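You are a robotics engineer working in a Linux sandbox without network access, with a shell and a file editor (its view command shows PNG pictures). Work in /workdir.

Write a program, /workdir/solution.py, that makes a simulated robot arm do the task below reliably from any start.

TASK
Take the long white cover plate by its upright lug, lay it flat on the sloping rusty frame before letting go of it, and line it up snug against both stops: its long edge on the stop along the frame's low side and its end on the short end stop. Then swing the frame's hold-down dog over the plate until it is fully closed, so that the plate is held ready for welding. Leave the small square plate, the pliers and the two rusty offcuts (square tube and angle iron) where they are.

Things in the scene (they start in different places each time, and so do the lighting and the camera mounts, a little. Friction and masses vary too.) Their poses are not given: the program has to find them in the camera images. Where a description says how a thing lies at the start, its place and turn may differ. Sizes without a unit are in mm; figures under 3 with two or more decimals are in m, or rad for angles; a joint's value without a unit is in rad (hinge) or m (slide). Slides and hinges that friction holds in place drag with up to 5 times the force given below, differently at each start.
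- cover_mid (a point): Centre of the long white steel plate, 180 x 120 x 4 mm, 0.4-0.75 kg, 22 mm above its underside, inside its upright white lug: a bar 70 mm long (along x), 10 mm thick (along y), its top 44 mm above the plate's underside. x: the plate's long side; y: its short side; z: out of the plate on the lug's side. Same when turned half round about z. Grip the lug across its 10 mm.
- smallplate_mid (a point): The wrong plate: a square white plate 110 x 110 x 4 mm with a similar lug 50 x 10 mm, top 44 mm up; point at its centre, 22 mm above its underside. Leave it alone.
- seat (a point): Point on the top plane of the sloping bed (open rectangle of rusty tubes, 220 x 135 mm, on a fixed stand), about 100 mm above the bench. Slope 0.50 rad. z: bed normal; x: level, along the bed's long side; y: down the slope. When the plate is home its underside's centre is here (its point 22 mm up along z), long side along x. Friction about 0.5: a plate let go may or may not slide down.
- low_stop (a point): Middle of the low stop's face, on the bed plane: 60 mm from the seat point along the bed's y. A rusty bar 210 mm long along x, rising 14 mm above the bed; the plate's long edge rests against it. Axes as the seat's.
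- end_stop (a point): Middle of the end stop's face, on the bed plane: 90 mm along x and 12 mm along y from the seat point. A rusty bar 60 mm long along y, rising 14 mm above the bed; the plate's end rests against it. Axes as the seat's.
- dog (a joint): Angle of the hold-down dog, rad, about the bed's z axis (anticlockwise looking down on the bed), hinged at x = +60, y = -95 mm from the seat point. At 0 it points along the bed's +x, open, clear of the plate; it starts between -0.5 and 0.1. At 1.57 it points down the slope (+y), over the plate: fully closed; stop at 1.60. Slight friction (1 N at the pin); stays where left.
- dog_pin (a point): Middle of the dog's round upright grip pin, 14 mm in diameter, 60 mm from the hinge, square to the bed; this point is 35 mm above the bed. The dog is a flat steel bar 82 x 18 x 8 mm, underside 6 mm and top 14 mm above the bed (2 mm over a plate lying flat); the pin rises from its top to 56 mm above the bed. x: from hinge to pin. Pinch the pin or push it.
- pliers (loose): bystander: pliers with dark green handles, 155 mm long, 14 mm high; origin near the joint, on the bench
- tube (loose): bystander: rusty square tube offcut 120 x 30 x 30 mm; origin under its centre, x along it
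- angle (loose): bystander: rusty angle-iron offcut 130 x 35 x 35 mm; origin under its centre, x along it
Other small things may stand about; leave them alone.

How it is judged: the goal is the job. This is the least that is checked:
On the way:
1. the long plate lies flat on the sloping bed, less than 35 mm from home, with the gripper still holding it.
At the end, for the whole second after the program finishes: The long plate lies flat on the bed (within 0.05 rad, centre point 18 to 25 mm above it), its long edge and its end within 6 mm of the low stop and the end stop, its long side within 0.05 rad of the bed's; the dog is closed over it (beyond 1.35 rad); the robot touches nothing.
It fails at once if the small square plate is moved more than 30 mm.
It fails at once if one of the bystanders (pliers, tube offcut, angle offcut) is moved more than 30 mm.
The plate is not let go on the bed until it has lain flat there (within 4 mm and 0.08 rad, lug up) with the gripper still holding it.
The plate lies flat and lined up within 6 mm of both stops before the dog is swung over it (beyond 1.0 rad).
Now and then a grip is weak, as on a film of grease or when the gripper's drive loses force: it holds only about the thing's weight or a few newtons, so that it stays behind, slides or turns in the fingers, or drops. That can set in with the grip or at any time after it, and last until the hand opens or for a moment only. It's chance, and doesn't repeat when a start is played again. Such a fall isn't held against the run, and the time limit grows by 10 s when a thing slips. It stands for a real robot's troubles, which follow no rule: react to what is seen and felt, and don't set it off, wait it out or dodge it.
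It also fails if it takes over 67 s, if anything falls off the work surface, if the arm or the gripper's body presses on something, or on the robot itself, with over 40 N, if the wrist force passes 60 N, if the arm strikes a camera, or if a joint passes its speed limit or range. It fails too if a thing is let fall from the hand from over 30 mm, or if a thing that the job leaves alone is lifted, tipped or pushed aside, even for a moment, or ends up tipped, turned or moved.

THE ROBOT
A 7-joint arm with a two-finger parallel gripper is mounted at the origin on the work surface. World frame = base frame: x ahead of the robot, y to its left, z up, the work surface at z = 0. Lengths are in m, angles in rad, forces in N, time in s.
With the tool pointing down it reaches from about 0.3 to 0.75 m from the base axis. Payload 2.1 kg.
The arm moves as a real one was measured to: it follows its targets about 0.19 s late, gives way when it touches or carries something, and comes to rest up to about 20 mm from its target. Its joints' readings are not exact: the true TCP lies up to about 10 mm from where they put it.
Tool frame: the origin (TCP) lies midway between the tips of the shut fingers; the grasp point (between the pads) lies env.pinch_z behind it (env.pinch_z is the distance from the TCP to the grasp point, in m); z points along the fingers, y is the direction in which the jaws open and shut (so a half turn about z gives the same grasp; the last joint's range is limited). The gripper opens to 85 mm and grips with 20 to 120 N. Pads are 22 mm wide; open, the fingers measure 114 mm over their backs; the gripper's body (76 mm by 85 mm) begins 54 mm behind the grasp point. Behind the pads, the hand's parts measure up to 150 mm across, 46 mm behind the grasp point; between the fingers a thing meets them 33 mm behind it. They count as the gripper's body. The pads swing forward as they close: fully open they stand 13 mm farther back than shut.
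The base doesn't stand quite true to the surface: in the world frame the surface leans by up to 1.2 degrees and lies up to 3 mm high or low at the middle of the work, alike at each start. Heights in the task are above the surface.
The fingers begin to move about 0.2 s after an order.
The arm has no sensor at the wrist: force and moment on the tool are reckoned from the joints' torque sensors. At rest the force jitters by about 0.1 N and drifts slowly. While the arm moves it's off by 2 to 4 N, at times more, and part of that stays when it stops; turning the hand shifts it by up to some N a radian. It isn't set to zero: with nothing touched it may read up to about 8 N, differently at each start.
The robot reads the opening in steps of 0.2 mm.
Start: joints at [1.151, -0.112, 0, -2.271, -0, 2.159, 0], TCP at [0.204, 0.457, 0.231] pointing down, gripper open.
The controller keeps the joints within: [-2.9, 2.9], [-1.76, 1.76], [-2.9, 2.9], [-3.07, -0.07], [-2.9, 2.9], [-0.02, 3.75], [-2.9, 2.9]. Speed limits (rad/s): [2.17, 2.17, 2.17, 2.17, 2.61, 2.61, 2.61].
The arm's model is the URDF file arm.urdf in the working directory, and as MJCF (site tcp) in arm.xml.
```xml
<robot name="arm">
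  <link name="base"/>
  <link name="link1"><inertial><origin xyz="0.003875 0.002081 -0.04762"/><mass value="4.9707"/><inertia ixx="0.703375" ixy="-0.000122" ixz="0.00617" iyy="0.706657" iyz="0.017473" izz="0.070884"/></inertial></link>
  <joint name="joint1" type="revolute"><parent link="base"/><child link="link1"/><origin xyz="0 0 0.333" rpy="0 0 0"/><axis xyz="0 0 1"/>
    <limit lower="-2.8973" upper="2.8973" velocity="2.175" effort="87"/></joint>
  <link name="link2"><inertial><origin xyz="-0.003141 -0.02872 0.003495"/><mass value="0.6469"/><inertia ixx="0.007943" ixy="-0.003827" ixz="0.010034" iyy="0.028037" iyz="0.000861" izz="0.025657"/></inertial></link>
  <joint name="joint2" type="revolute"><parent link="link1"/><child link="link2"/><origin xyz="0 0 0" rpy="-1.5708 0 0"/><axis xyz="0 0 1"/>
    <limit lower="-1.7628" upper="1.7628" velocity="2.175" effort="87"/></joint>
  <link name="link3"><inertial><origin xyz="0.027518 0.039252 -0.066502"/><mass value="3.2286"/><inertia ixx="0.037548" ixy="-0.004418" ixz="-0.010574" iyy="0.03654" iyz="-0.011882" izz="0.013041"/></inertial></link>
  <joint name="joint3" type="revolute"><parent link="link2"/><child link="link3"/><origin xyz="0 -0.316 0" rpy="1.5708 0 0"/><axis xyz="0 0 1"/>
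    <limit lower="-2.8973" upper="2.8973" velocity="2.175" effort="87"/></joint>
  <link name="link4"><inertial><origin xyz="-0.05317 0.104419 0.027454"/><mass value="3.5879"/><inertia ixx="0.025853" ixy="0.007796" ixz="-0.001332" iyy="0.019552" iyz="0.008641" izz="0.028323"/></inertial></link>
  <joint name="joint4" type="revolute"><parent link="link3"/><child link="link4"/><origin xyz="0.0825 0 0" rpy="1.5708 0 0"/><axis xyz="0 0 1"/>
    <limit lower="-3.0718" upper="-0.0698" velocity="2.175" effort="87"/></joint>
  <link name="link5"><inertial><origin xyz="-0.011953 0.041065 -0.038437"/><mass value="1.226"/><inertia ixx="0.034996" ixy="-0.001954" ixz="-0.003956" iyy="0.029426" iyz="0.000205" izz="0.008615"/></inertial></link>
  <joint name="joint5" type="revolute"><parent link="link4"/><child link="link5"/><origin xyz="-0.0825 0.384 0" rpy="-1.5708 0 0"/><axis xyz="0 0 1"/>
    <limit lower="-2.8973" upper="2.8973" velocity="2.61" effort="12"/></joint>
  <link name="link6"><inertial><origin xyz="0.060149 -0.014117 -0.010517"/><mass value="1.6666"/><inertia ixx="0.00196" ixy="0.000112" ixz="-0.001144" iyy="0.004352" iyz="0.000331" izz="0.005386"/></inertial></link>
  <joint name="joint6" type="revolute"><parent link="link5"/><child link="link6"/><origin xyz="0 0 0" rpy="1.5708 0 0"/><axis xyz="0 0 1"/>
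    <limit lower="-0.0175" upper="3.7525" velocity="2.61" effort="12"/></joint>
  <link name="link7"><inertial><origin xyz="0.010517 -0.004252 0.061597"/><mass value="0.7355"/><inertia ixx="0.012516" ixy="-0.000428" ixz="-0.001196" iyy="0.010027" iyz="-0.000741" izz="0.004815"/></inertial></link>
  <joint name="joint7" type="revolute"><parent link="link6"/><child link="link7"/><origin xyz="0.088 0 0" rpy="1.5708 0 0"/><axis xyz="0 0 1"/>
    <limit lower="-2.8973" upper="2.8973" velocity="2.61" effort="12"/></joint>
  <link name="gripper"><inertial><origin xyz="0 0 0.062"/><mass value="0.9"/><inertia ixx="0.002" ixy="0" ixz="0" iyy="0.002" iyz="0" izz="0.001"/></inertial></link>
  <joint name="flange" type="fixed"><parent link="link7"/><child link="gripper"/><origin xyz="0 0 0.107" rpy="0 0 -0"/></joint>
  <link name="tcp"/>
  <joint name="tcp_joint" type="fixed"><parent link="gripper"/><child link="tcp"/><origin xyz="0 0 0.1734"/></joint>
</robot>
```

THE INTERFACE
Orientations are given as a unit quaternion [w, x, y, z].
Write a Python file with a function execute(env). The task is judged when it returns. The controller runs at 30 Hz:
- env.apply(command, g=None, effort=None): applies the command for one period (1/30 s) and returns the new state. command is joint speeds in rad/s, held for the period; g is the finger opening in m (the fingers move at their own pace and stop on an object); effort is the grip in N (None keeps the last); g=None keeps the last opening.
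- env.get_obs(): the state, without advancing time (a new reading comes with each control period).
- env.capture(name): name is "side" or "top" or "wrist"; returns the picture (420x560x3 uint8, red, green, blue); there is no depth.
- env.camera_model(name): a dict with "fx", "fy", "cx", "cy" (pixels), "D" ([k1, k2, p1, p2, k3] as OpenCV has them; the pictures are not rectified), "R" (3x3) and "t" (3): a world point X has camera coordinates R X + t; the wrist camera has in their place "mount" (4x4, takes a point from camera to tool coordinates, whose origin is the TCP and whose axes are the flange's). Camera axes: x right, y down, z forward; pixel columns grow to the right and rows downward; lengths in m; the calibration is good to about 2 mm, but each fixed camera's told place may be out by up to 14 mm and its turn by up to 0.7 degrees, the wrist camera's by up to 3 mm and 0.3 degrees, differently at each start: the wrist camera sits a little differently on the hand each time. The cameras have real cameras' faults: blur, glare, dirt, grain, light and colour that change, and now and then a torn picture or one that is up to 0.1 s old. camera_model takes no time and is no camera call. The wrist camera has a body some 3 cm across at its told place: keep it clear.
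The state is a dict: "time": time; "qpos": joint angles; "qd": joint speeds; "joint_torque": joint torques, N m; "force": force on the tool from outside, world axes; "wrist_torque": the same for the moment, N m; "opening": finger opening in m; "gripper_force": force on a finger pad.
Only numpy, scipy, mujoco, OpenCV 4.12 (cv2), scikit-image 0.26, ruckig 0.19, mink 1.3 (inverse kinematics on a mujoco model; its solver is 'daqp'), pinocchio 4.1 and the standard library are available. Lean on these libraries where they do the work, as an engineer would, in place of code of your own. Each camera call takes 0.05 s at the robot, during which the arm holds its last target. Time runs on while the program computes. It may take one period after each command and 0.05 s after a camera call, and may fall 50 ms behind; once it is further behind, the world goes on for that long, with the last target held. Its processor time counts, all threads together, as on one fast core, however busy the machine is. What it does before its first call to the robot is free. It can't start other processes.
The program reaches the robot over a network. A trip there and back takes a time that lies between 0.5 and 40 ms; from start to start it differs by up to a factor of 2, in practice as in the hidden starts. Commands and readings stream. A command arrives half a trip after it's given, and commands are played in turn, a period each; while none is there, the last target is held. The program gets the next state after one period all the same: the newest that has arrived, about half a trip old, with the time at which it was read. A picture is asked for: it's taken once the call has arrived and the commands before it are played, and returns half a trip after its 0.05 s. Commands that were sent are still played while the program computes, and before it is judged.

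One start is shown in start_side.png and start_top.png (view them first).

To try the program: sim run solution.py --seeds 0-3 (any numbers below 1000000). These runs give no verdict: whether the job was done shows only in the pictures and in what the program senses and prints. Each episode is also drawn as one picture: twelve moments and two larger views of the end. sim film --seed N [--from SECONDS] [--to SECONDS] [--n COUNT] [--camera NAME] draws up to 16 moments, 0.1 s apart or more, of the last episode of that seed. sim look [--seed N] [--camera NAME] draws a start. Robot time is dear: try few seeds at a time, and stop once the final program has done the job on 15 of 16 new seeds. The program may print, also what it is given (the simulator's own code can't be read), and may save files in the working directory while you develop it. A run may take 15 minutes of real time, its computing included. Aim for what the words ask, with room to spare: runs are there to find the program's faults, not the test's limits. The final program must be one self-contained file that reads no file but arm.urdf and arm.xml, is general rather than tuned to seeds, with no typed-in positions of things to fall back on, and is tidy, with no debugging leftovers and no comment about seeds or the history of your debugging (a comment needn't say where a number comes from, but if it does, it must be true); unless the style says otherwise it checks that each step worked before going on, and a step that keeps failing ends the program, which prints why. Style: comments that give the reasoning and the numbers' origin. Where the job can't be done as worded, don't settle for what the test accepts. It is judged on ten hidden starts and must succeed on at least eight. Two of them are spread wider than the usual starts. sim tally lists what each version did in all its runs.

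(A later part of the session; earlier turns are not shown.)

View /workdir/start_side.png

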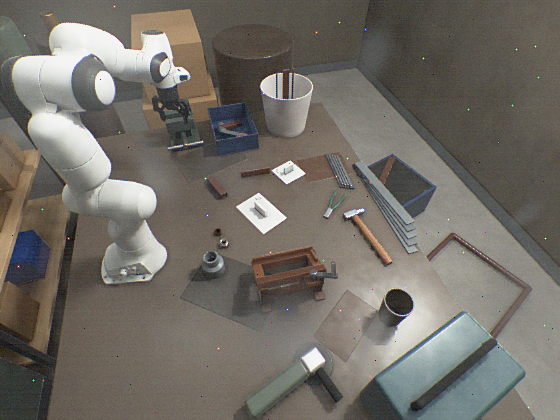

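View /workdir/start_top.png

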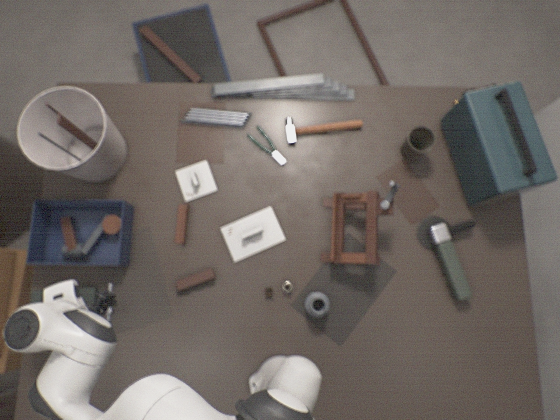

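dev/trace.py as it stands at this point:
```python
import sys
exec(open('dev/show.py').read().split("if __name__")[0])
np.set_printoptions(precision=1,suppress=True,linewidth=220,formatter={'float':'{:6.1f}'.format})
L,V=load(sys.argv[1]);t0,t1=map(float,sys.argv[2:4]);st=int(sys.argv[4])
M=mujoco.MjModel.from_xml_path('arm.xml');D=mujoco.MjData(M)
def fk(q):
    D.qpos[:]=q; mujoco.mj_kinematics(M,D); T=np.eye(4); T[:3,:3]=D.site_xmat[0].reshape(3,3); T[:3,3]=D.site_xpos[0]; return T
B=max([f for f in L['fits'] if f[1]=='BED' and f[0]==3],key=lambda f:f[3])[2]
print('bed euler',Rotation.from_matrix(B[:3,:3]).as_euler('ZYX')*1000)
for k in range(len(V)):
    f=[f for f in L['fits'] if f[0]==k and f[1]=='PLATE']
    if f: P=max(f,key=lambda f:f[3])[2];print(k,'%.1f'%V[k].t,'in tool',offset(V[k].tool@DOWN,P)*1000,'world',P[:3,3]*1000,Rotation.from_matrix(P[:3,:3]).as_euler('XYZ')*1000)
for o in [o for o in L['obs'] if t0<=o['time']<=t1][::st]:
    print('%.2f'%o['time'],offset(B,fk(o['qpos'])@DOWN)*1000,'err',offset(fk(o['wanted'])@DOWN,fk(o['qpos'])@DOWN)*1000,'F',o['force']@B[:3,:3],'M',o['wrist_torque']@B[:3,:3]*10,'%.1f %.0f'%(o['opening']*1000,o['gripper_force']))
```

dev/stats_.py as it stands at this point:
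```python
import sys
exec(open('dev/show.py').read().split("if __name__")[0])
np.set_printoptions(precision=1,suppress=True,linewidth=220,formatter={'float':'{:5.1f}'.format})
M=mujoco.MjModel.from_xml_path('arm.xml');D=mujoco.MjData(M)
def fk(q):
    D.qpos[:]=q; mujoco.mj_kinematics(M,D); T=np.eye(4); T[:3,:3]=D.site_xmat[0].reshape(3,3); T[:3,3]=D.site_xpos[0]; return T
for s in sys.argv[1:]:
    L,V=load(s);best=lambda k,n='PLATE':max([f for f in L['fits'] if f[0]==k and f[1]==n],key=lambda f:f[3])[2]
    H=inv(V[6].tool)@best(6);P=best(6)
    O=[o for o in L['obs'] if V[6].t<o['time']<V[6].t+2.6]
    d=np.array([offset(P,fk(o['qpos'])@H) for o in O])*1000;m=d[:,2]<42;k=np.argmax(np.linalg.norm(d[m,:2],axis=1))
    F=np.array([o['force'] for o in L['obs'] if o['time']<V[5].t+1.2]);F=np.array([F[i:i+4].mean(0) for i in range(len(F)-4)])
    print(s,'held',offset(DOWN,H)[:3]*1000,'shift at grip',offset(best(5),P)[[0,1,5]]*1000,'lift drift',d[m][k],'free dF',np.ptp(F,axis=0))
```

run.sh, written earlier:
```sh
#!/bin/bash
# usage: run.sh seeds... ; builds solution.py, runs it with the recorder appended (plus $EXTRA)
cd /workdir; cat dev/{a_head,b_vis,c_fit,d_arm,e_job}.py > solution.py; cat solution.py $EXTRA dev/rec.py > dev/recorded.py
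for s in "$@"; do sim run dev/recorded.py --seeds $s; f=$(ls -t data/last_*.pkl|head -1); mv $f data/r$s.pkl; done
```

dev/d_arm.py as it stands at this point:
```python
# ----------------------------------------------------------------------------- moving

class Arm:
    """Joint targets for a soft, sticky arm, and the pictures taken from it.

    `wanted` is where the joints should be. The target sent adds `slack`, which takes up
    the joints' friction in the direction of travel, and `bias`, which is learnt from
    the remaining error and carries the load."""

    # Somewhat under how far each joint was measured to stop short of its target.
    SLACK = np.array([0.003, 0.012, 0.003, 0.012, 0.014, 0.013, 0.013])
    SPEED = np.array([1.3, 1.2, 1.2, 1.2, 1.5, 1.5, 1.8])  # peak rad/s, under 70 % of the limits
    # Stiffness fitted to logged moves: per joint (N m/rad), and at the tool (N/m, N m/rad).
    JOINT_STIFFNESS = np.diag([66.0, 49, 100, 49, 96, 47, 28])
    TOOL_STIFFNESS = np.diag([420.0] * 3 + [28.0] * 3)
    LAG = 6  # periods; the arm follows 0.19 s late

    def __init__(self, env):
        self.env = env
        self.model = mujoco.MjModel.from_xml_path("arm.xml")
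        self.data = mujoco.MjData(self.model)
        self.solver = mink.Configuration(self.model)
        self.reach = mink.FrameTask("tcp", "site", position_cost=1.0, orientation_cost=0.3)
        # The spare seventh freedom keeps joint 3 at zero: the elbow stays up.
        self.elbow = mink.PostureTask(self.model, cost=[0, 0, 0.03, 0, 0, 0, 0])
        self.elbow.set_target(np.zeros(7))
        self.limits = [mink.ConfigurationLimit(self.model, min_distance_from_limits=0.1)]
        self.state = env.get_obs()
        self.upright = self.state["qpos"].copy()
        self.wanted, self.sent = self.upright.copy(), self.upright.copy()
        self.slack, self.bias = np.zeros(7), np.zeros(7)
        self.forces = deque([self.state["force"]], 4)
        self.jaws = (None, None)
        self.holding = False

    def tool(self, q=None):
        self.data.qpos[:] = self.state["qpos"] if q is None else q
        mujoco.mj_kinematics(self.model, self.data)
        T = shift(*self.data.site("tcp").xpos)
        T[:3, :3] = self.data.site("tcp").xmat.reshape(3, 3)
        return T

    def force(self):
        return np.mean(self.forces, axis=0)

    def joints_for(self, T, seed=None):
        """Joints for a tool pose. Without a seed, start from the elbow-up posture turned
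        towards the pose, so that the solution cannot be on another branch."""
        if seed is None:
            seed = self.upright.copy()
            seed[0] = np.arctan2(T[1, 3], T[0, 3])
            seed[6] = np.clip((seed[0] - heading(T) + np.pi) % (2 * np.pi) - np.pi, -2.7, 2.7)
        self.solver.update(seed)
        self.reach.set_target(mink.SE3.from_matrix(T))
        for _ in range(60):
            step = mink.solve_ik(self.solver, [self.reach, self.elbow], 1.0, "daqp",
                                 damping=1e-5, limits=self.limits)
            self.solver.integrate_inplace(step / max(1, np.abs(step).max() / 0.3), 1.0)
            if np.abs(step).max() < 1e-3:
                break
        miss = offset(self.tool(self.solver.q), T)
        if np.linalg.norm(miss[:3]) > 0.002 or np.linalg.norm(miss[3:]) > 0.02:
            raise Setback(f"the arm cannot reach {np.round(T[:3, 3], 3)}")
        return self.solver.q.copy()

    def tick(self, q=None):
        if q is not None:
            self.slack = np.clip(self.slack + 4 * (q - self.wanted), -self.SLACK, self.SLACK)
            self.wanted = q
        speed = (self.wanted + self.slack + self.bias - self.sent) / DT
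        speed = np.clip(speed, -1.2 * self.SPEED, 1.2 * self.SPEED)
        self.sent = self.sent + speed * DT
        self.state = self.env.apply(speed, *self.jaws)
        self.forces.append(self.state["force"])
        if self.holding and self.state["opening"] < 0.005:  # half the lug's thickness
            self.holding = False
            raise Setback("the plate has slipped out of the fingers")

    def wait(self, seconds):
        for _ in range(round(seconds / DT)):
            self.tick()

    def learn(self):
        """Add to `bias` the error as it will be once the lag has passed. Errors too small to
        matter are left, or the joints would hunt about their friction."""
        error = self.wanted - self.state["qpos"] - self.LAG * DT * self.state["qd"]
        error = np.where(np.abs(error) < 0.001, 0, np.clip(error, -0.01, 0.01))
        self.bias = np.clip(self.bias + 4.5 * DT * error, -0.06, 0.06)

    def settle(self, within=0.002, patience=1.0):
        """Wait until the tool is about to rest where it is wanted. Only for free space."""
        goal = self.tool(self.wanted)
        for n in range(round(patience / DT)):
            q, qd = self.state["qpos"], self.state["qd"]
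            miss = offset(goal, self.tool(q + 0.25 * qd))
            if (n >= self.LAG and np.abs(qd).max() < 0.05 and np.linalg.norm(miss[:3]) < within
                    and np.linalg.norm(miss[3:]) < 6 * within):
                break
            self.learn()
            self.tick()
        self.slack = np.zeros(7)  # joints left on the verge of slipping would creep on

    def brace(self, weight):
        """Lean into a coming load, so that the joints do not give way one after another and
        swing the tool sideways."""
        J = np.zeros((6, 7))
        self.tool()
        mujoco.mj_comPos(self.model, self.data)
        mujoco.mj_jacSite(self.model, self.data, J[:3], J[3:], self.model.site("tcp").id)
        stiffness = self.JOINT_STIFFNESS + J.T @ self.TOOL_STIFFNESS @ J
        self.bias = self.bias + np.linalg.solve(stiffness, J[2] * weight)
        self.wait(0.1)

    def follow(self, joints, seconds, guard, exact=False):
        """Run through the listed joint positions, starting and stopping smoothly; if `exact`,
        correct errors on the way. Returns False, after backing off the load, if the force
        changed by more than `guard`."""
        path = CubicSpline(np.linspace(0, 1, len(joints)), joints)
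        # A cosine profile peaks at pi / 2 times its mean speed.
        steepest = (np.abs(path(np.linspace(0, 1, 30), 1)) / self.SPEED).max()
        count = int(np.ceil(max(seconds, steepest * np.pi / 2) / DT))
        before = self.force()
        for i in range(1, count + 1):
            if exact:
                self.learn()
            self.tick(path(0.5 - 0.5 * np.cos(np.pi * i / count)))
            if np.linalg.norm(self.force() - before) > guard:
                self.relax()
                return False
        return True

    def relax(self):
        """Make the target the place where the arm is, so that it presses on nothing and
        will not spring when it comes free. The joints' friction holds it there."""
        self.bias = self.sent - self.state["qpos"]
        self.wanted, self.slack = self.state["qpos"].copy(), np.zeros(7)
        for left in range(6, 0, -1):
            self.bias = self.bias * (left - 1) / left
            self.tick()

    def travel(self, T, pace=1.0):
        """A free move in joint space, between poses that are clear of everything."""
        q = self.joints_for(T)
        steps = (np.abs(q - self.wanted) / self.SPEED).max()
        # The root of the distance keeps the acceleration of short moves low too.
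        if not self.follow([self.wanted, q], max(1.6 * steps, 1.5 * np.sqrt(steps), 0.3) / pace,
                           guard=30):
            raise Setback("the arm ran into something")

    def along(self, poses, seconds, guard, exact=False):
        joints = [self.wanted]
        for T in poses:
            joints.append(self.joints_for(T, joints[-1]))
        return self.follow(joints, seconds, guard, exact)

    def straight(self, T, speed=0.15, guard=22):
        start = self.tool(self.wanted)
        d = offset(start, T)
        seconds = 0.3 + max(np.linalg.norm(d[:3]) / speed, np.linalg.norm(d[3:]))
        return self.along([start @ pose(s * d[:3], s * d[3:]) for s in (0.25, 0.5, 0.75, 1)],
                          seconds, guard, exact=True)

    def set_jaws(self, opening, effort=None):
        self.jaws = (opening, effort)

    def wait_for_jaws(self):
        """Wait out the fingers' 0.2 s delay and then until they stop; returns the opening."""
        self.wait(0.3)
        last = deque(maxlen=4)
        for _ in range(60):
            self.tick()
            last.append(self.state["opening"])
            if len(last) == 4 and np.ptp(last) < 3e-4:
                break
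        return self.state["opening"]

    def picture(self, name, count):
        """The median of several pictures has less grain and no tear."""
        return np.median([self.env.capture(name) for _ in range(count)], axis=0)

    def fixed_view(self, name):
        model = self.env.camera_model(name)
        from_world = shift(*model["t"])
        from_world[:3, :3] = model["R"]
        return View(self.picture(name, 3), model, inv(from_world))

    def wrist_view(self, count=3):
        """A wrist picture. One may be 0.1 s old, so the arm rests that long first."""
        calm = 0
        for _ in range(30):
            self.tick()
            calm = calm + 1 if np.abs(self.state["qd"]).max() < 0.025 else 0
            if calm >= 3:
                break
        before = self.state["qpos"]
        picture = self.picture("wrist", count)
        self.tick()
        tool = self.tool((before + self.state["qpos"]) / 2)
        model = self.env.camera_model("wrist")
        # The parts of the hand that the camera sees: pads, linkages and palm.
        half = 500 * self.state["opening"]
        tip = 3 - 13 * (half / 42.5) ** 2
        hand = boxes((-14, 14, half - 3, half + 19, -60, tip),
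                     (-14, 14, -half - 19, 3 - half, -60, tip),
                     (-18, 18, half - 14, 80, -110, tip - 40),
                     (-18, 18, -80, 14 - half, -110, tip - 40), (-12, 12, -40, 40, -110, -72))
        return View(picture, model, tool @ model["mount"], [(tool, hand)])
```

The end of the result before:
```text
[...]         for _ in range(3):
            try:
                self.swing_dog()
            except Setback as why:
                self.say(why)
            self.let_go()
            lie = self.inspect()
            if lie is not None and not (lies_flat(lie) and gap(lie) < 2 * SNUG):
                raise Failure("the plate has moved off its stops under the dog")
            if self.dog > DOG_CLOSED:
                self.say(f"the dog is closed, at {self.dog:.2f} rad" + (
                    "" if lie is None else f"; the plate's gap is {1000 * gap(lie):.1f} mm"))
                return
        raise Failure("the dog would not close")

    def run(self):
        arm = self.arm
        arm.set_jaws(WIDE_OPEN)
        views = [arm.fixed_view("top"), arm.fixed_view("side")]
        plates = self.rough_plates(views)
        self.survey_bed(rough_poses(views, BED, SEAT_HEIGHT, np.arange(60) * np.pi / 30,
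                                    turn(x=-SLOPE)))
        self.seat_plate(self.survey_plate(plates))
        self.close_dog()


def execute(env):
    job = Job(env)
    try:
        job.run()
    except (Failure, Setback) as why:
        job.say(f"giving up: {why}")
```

```bash
cd /workdir; python dev/trace.py 17 9.5 14.6 4 | cut -c1-6,52-170 | tail -n 36;python dev/trace.py 15 10.3 13.4 4 | cut -c1-6,52-170 | tail -n 21; python - <<'E'
import pickle,numpy as np
np.set_printoptions(precision=1,suppress=True,linewidth=220,formatter={'float':'{:6.1f}'.format})
for o in [o for o in pickle.load(open('data/r17.pkl','rb'))['obs'] if 10.5<o['time']<14][::4]: print('%.2f'%o['time'],(o['qpos']-o['wanted'])*1000,(o['sent']-o['wanted'])*1000)
E
```

```text
9.53 [r [   1.9   -0.3    0.4    0.7   -0.4    0.2] F [   1.9    2.0   -1.3] M [   1.0    2.3    5.5] 50.1 0
9.66 [r [   8.8   -0.3    6.0    0.7  -14.3    0.0] F [   2.7    0.5   -3.1] M [   8.9    2.2    6.6] 50.1 0
9.79 [r [  10.9   -0.4    8.0    0.7  -19.1   -0.0] F [   3.1    0.9   -4.3] M [  11.1    2.9    8.0] 50.1 0
10.06 rr [  11.0   -0.4    9.4    0.7  -19.1   -0.1] F [   2.8    0.5   -3.9] M [   9.6    2.9    7.8] 50.1 0
10.19 rr [  10.8   -0.5   14.5    1.1  -17.4   -0.2] F [   2.8    0.6   -2.7] M [   7.8    2.2    6.8] 50.1 0
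10.32 rr [   5.5   -0.3   17.5    1.8   -3.1    0.3] F [   5.0    0.9    0.5] M [  -0.7    4.3   13.6] 50.1 0
10.46 rr [  -1.0    0.2   16.3    2.7   10.2    1.4] F [   4.6   -0.5   -1.4] M [   3.7    4.8   13.6] 50.1 0
10.59 rr [  -2.7    0.2   14.0    1.7   11.9    1.6] F [   4.5   -1.7    0.6] M [  -0.7    4.5   13.1] 50.1 0
10.72 rr [  -1.0    0.1   11.7    1.2    6.6    0.5] F [   3.9    1.2    0.7] M [  -2.6    3.3   10.1] 50.1 0
10.86 rr [  -0.4    0.2    8.7    1.3    4.0    0.1] F [   3.5   -1.8   -1.2] M [   4.3    3.2    9.3] 50.1 0
10.99 rr [  -0.4    0.3    4.4    1.0    2.8   -0.2] F [   3.6   -0.5   -0.6] M [   1.6    3.5   10.0] 50.1 0
11.12 rr [  -0.4    0.4    2.1    0.9    1.7   -0.4] F [   4.6    0.4    0.7] M [  -2.4    4.2   12.4] 50.1 0
11.26 rr [  -0.2    0.4    2.1    0.9    0.9   -0.6] F [   4.0    0.3    0.9] M [  -2.3    3.7   10.6] 50.1 0
11.39 rr [  -0.0    0.4    2.2    0.7    0.4   -0.5] F [   3.9    0.1    0.3] M [  -0.8    3.9   10.7] 50.1 0
11.53 rr [   1.3    0.4    2.8    0.7   -2.2   -0.5] F [   3.0    0.2   -0.6] M [   0.8    3.7    9.3] 50.1 0
11.66 rr [   5.7    0.3    5.2    0.7   -9.5   -0.6] F [   3.1   -0.1   -2.0] M [   5.6    2.8    8.0] 39.2 0
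11.79 rr [   7.3    0.3    6.1    0.7  -12.2   -0.7] F [   3.5   -0.8   -1.6] M [   4.9    3.3    9.3] 19.2 0
11.93 rr [   8.0    0.2    6.7    0.6  -13.8   -0.8] F [   4.2    0.4   -1.3] M [  -0.0    2.3    9.3] 7.8 99
12.06 rr [   8.0    0.2    6.7    0.6  -13.7   -0.8] F [   3.7    0.1   -1.3] M [  -0.2    4.1   10.5] 7.8 99
12.32 rr [   8.0    0.2    6.7    0.6  -13.8   -0.8] F [   3.6    0.2   -1.2] M [  -0.7    4.0   10.4] 7.8 99
12.46 rr [   8.1    0.2    6.0    0.6  -13.9   -0.8] F [   3.0    0.4   -2.3] M [  -1.5    4.7    9.9] 7.8 99
12.59 rr [   8.1    0.2    2.8    0.6  -13.9   -0.8] F [   3.1    0.5   -2.6] M [  -1.2    4.4    9.9] 7.8 99
12.72 rr [   8.0    0.2   -2.6    0.6  -13.5   -0.8] F [   3.8    1.2   -2.4] M [   0.0    1.8    8.1] 7.8 99
12.86 rr [   5.7    0.2   -9.3    0.3   -7.1   -0.8] F [   5.9    2.6   -4.8] M [   3.2    2.1   13.0] 7.8 98
12.99 rr [   0.8   -0.0  -14.9   -0.2    4.9   -0.9] F [   4.9    3.6   -6.7] M [   3.5    4.6   13.7] 7.8 98
13.12 rr [  -3.0   -0.3  -16.9   -0.8   12.6   -1.0] F [   3.2    3.2   -8.4] M [   8.4    3.8    9.9] 7.8 98
13.26 rr [  -1.8   -0.6  -13.2   -1.3    7.5   -1.4] F [   3.1    3.1   -5.9] M [   2.5    2.9    8.4] 7.8 98
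13.39 rr [   0.5   -0.9   -6.4   -1.9    0.2   -1.7] F [   3.8    3.0   -6.9] M [   7.3    2.4    9.1] 7.8 98
13.53 rr [   0.1   -1.2   -1.2   -2.3   -1.6   -2.0] F [   3.4    2.9   -4.6] M [   1.1    3.0    8.8] 7.8 98
13.66 rr [  -1.3   -0.9   -0.1   -2.4   -1.0   -1.4] F [   2.9    4.2   -6.5] M [   4.2    2.7    7.9] 7.8 98
13.93 rr [  -3.0   -0.4   -1.6   -2.3    2.1   -0.4] F [   3.1    3.5   -6.9] M [   5.2    2.7    8.3] 7.8 98
14.06 rr [  -3.1   -0.2  -11.3   -2.2    2.1   -0.7] F [   3.0    3.6   -7.1] M [   5.2    2.7    8.0] 7.8 98
14.19 rr [  -2.9    0.3  -28.7   -1.3    1.0   -2.3] F [   3.0    3.9   -8.7] M [   6.0    3.7    9.5] 7.8 98
14.32 rr [   1.8    0.8  -38.3   -0.9   -6.4   -3.1] F [   1.9    4.1   -9.1] M [   5.3    3.7    8.0] 7.8 98
14.46 rr [  10.9    1.1  -31.0    0.1  -21.2   -1.7] F [   4.6    5.2   -6.3] M [   3.7    2.0    8.7] 7.8 98
14.59 rr [  11.7    1.0  -14.5    0.9  -25.7   -0.1] F [   4.5    1.6   -5.9] M [   6.9    3.1   10.7] 7.8 98
9 19.2   0.2] world [ 449.0 -278.6  136.0] [-512.2   90.7 -165.7]
10 21.   -0.3] world [ 449.5 -295.1  115.6] [-517.1   88.6 -172.4]
11 24.   -2.3] world [ 455.7 -283.6  107.9] [-519.6   86.1 -164.3]
12 27.    5.1] world [ 457.3 -289.2  110.1] [-532.7   95.1 -168.5]
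13 38.  -11.4] world [ 457.3 -289.3  110.1] [-533.5   94.8 -168.3]
10.31 rr [   6.5    3.6   13.2    8.0   -9.5   -5.3] F [  -0.8   -1.9    1.3] M [   2.2   -1.5   -2.3] 50.1 0
10.44 rr [   5.6    2.8   19.2    6.0  -10.3   -4.2] F [   0.2   -2.3    0.4] M [   3.1    1.7   -2.3] 50.1 0
10.57 rr [   4.7    2.5   21.6    5.5  -12.2   -2.2] F [   1.2   -3.4    1.0] M [   4.2    1.6   -3.4] 50.1 0
10.71 rr [   2.5    1.0   18.5    2.4  -10.2   -1.8] F [   1.6   -3.0    0.2] M [   4.0    3.1   -2.8] 50.1 0
10.84 rr [   0.4   -0.7   11.9   -0.1   -5.8   -4.1] F [  -0.2   -3.4    0.5] M [   4.4   -0.2   -4.8] 50.1 0
10.97 rr [  -0.9   -1.9    5.0   -0.9   -2.6   -2.8] F [  -1.2   -4.0    0.3] M [   5.1   -1.1   -6.1] 50.1 0
11.11 rr [  -0.0   -0.8    1.0    0.4   -2.6   -0.9] F [  -0.2   -4.3    0.0] M [   5.4    0.5   -6.0] 50.1 0
11.24 rr [   2.2    1.6    1.9    3.7   -5.4   -0.5] F [   0.4   -5.0   -0.5] M [   7.0    1.9   -7.1] 50.1 0
11.38 rr [   2.7    2.3    2.4    5.0   -6.2   -0.6] F [   0.1   -5.3   -1.2] M [   7.3    2.5   -7.5] 50.1 0
11.51 rr [   2.3    2.4    2.1    4.8   -5.4   -0.2] F [   0.6   -5.3   -0.9] M [   7.0    3.2   -7.0] 50.1 0
11.64 rr [   1.5    2.2    1.1    3.3   -3.7    0.2] F [   0.7   -5.3   -0.1] M [   6.8    2.1   -7.0] 50.1 0
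11.78 rr [   0.4    1.0   -0.1    0.9   -1.3    0.2] F [   2.3   -4.2   -0.2] M [   5.8    3.7   -4.9] 50.1 0
11.91 rr [  -1.9   -1.4   -1.7   -3.0    2.3    0.2] F [   2.1   -3.6    0.1] M [   4.7    3.1   -3.7] 39.2 0
12.04 rr [  -2.6   -2.2   -2.2   -4.3    3.5    0.2] F [   1.4   -3.9    0.2] M [   5.1    2.2   -4.8] 19.2 0
12.18 rr [  -2.7   -1.9   -1.8   -3.9    3.2    0.7] F [  -1.1   -9.0    8.1] M [   7.4    9.2   -2.0] 8.3 103
12.31 rr [  -2.7   -1.9   -1.8   -3.9    3.2    0.7] F [   0.6   -5.4    1.7] M [   6.8    5.0   -4.6] 8.3 101
10.53 [  -0.2  -38.5    1.1    1.3    6.9  -52.2   -7.3] [   0.3   12.9    6.0   -1.9  -20.0   21.0   26.8]
10.66 [  -0.4  -33.4    1.2   -0.3    4.7  -42.5   -5.0] [   0.3    8.5    5.0    0.8  -19.0   18.2   26.0]
10.79 [  -0.6  -26.4    1.2   -0.3    4.3  -30.8   -3.8] [   0.3    3.3    4.3    1.1  -18.8   12.5   25.6]
10.93 [  -0.6  -17.2    1.2   -0.5    3.4  -20.2   -2.7] [   0.5    0.4    3.7    1.8  -18.8   10.2   25.6]
11.06 [  -0.6   -7.8    1.2   -0.5    2.1   -9.4   -1.2] [   0.5   -1.4    3.3    1.8  -18.8    8.6   25.6]
11.19 [  -0.6   -5.6    1.2   -0.5    1.8   -6.4   -0.6] [   0.5   -0.4    2.5    1.8  -19.3    9.6   25.6]
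11.32 [  -0.6   -5.6    1.2   -0.5    1.6   -5.6   -0.3] [   0.5    2.9    1.8    1.8  -20.0   12.5   25.6]
11.46 [  -0.6   -5.5    1.2   -0.5    1.1   -5.2    0.0] [  -2.5   -8.2    1.6   12.8   -6.2    0.2   12.6]
11.59 [  -0.6   -5.5    1.2    5.5    1.1   -4.9    0.0] [  -2.5   -8.2    1.6   12.8   -6.2    0.2   12.6]
11.72 [  -0.6   -5.5    1.2   10.8    1.1   -4.9    0.0] [  -2.5   -8.2    1.6   12.8   -6.2    0.2   12.6]
11.86 [  -0.4   -5.5    1.3   11.9    1.0   -4.9    0.1] [  -2.5   -8.2    1.6   12.8   -6.2    0.2   12.6]
11.99 [  -0.6   -6.4    1.2   12.3    0.9   -4.9    0.2] [  -2.5   -8.2    1.6   12.8   -6.2    0.2   12.6]
12.26 [  -0.6   -6.4    1.2   12.3    0.9   -4.9    0.2] [  -2.5   -8.2    1.6   12.8   -6.2    0.2   12.6]
12.39 [  -0.6   -6.1    1.2   12.4    0.9   -4.7    0.2] [  -2.5  -23.5    1.4   10.7   -6.3   -6.2   12.5]
12.53 [  -0.8   -0.9    1.2   13.2    0.5   -0.1    0.5] [  -1.8  -31.8    1.0    1.8   -5.2  -16.5   11.4]
12.66 [  -1.0   10.7    1.2   14.7   -0.2    9.9    1.0] [  -0.3  -33.7    0.3  -10.1   -2.1  -18.5    9.1]
12.79 [  -1.4   26.1    1.2   16.2   -1.3   21.2    1.8] [   1.6  -39.7   -0.3  -19.2    2.2  -24.4    5.5]
12.93 [  -1.9   38.2    1.2   13.4   -2.4   26.8    2.6] [   2.6  -45.7   -0.9  -24.4    7.7  -29.2    1.0]
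13.06 [  -2.3   42.7    1.2    7.5   -3.5   24.6    3.4] [   3.9  -51.7   -1.6  -25.0   10.1  -27.3   -4.0]
13.19 [  -2.7   37.9    1.2    3.1   -4.4   23.6    4.1] [   5.3  -56.9   -2.3  -23.2   12.5  -26.3   -6.3]
13.32 [  -2.9   24.8    1.2    2.4   -5.1   19.0    4.5] [   7.1  -54.4   -2.9  -23.7   15.2  -25.3   -9.0]
13.46 [  -3.1    9.1    1.2    1.0   -5.4    9.3    4.8] [   8.9  -48.4   -3.5  -24.0   18.3  -20.1  -11.6]
13.59 [  -2.9   -1.6    1.2   -3.4   -5.4    3.2    4.8] [   9.8  -45.4   -3.7  -22.5   20.0  -17.4  -13.1]
13.72 [  -2.1   -2.9    1.2   -6.4   -5.4    3.2    4.8] [   9.8  -45.4   -3.7  -22.5   20.0  -17.4  -13.1]
13.99 [  -1.6    6.2    1.2   -8.4   -5.9   12.4    5.3] [  10.4  -44.7   -3.9  -18.1   22.3  -19.6  -15.4]
```

```bash
cd /workdir; python - <<'E'
exec(open('dev/ed.py').read())
edit('dev/d_arm.py',[
('''        self.slack = np.zeros(7)  # joints left on the verge of slipping would creep on
''','''        if not self.holding:  # ease joints that are on the verge of slipping, or they creep on
            self.bias = self.bias - 0.25 * (self.sent - self.state["qpos"])
'''),])
E
dev/run.sh 17 18 19 10; python dev/stats_.py 17 18 19 10
```

```text
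seed 17: ran (37.82 s, 2.1 s of it while the program computed)
  peaks (forces smoothed over 0.04 s; joint_speed as a share of its limit): {'wrist_N': 16.59, 'joint_speed': 0.59}
  printed:
      4.0 s  frame at [ 0.451 -0.2    0.104], support 0.74
      8.2 s  plate at [0.485 0.136 0.002], support 0.95
     19.6 s  laid flat, 14 mm from home, tilt 0.003 rad
     26.3 s  the plate is home, gap 0.9 mm
     36.4 s  the dog is closed, at 1.63 rad; the plate's gap is 1.0 mm
seed 17 drawn, picture: /workdir/pics/film_41_17.png
1 run
seed 18: ran (39.23 s, 2.17 s of it while the program computed)
  peaks (forces smoothed over 0.04 s; joint_speed as a share of its limit): {'wrist_N': 17.29, 'joint_speed': 0.59}
  printed:
      4.2 s  frame at [ 0.388 -0.26   0.106], support 0.68
      8.6 s  plate at [0.447 0.136 0.001], support 0.94
     20.4 s  laid flat, 15 mm from home, tilt 0.011 rad
     27.0 s  the plate is home, gap 0.2 mm
     37.8 s  the dog is closed, at 1.62 rad; the plate's gap is 0.2 mm
seed 18 drawn, picture: /workdir/pics/film_42_18.png
1 run
seed 19: ran (48.3 s, 2.29 s of it while the program computed)
  peaks (forces smoothed over 0.04 s; joint_speed as a share of its limit): {'wrist_N': 16.8, 'joint_speed': 0.59}
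  printed:
      3.9 s  frame at [ 0.564 -0.184  0.105], support 0.74
      8.3 s  plate at [ 0.495  0.099 -0.001], support 0.92
     13.0 s  the plate has slipped out of the fingers
     16.9 s  plate at [ 0.5    0.095 -0.002], support 0.93
     29.5 s  laid flat, 14 mm from home, tilt 0.006 rad
     36.5 s  the plate is home, gap 0.9 mm
     46.9 s  the dog is closed, at 1.63 rad; the plate's gap is 0.7 mm
seed 19 drawn, picture: /workdir/pics/film_43_19.png
1 run
seed 10: ran (38.97 s, 2.06 s of it while the program computed)
  peaks (forces smoothed over 0.04 s; joint_speed as a share of its limit): {'wrist_N': 15.74, 'joint_speed': 0.58}
  printed:
      4.2 s  frame at [ 0.486 -0.263  0.104], support 0.80
      8.6 s  plate at [ 0.559  0.195 -0.002], support 0.96
     20.5 s  laid flat, 14 mm from home, tilt 0.008 rad
     27.2 s  the plate is home, gap 0.5 mm
     37.5 s  the dog is closed, at 1.62 rad; the plate's gap is 0.3 mm
seed 10 drawn, picture: /workdir/pics/film_44_10.png
1 run
17 held [ -0.4  -0.7 -14.5] shift at grip [ -0.0  -0.2  -2.1] lift drift [  2.9  -1.1  28.5  -2.1  -1.9  -1.0] free dF [  6.8   7.7   5.2]
18 held [ -2.6   0.3 -12.9] shift at grip [ -1.7   2.0  -1.2] lift drift [  0.1  -3.2  33.3  -3.1  -0.2  -6.1] free dF [  7.1   7.2   5.2]
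19 held [ -2.9  -1.6 -13.6] shift at grip [ -1.5   0.2  -2.5] lift drift [ -2.4  -5.1  29.0 -12.4   3.6  -2.0] free dF [  6.8   6.3   4.9]
10 held [ -1.9  -2.2 -13.3] shift at grip [ -1.6  -1.5   1.6] lift drift [  3.0   0.9  32.0  -1.3  -2.7  -2.0] free dF [  6.4   6.3   4.7]
```

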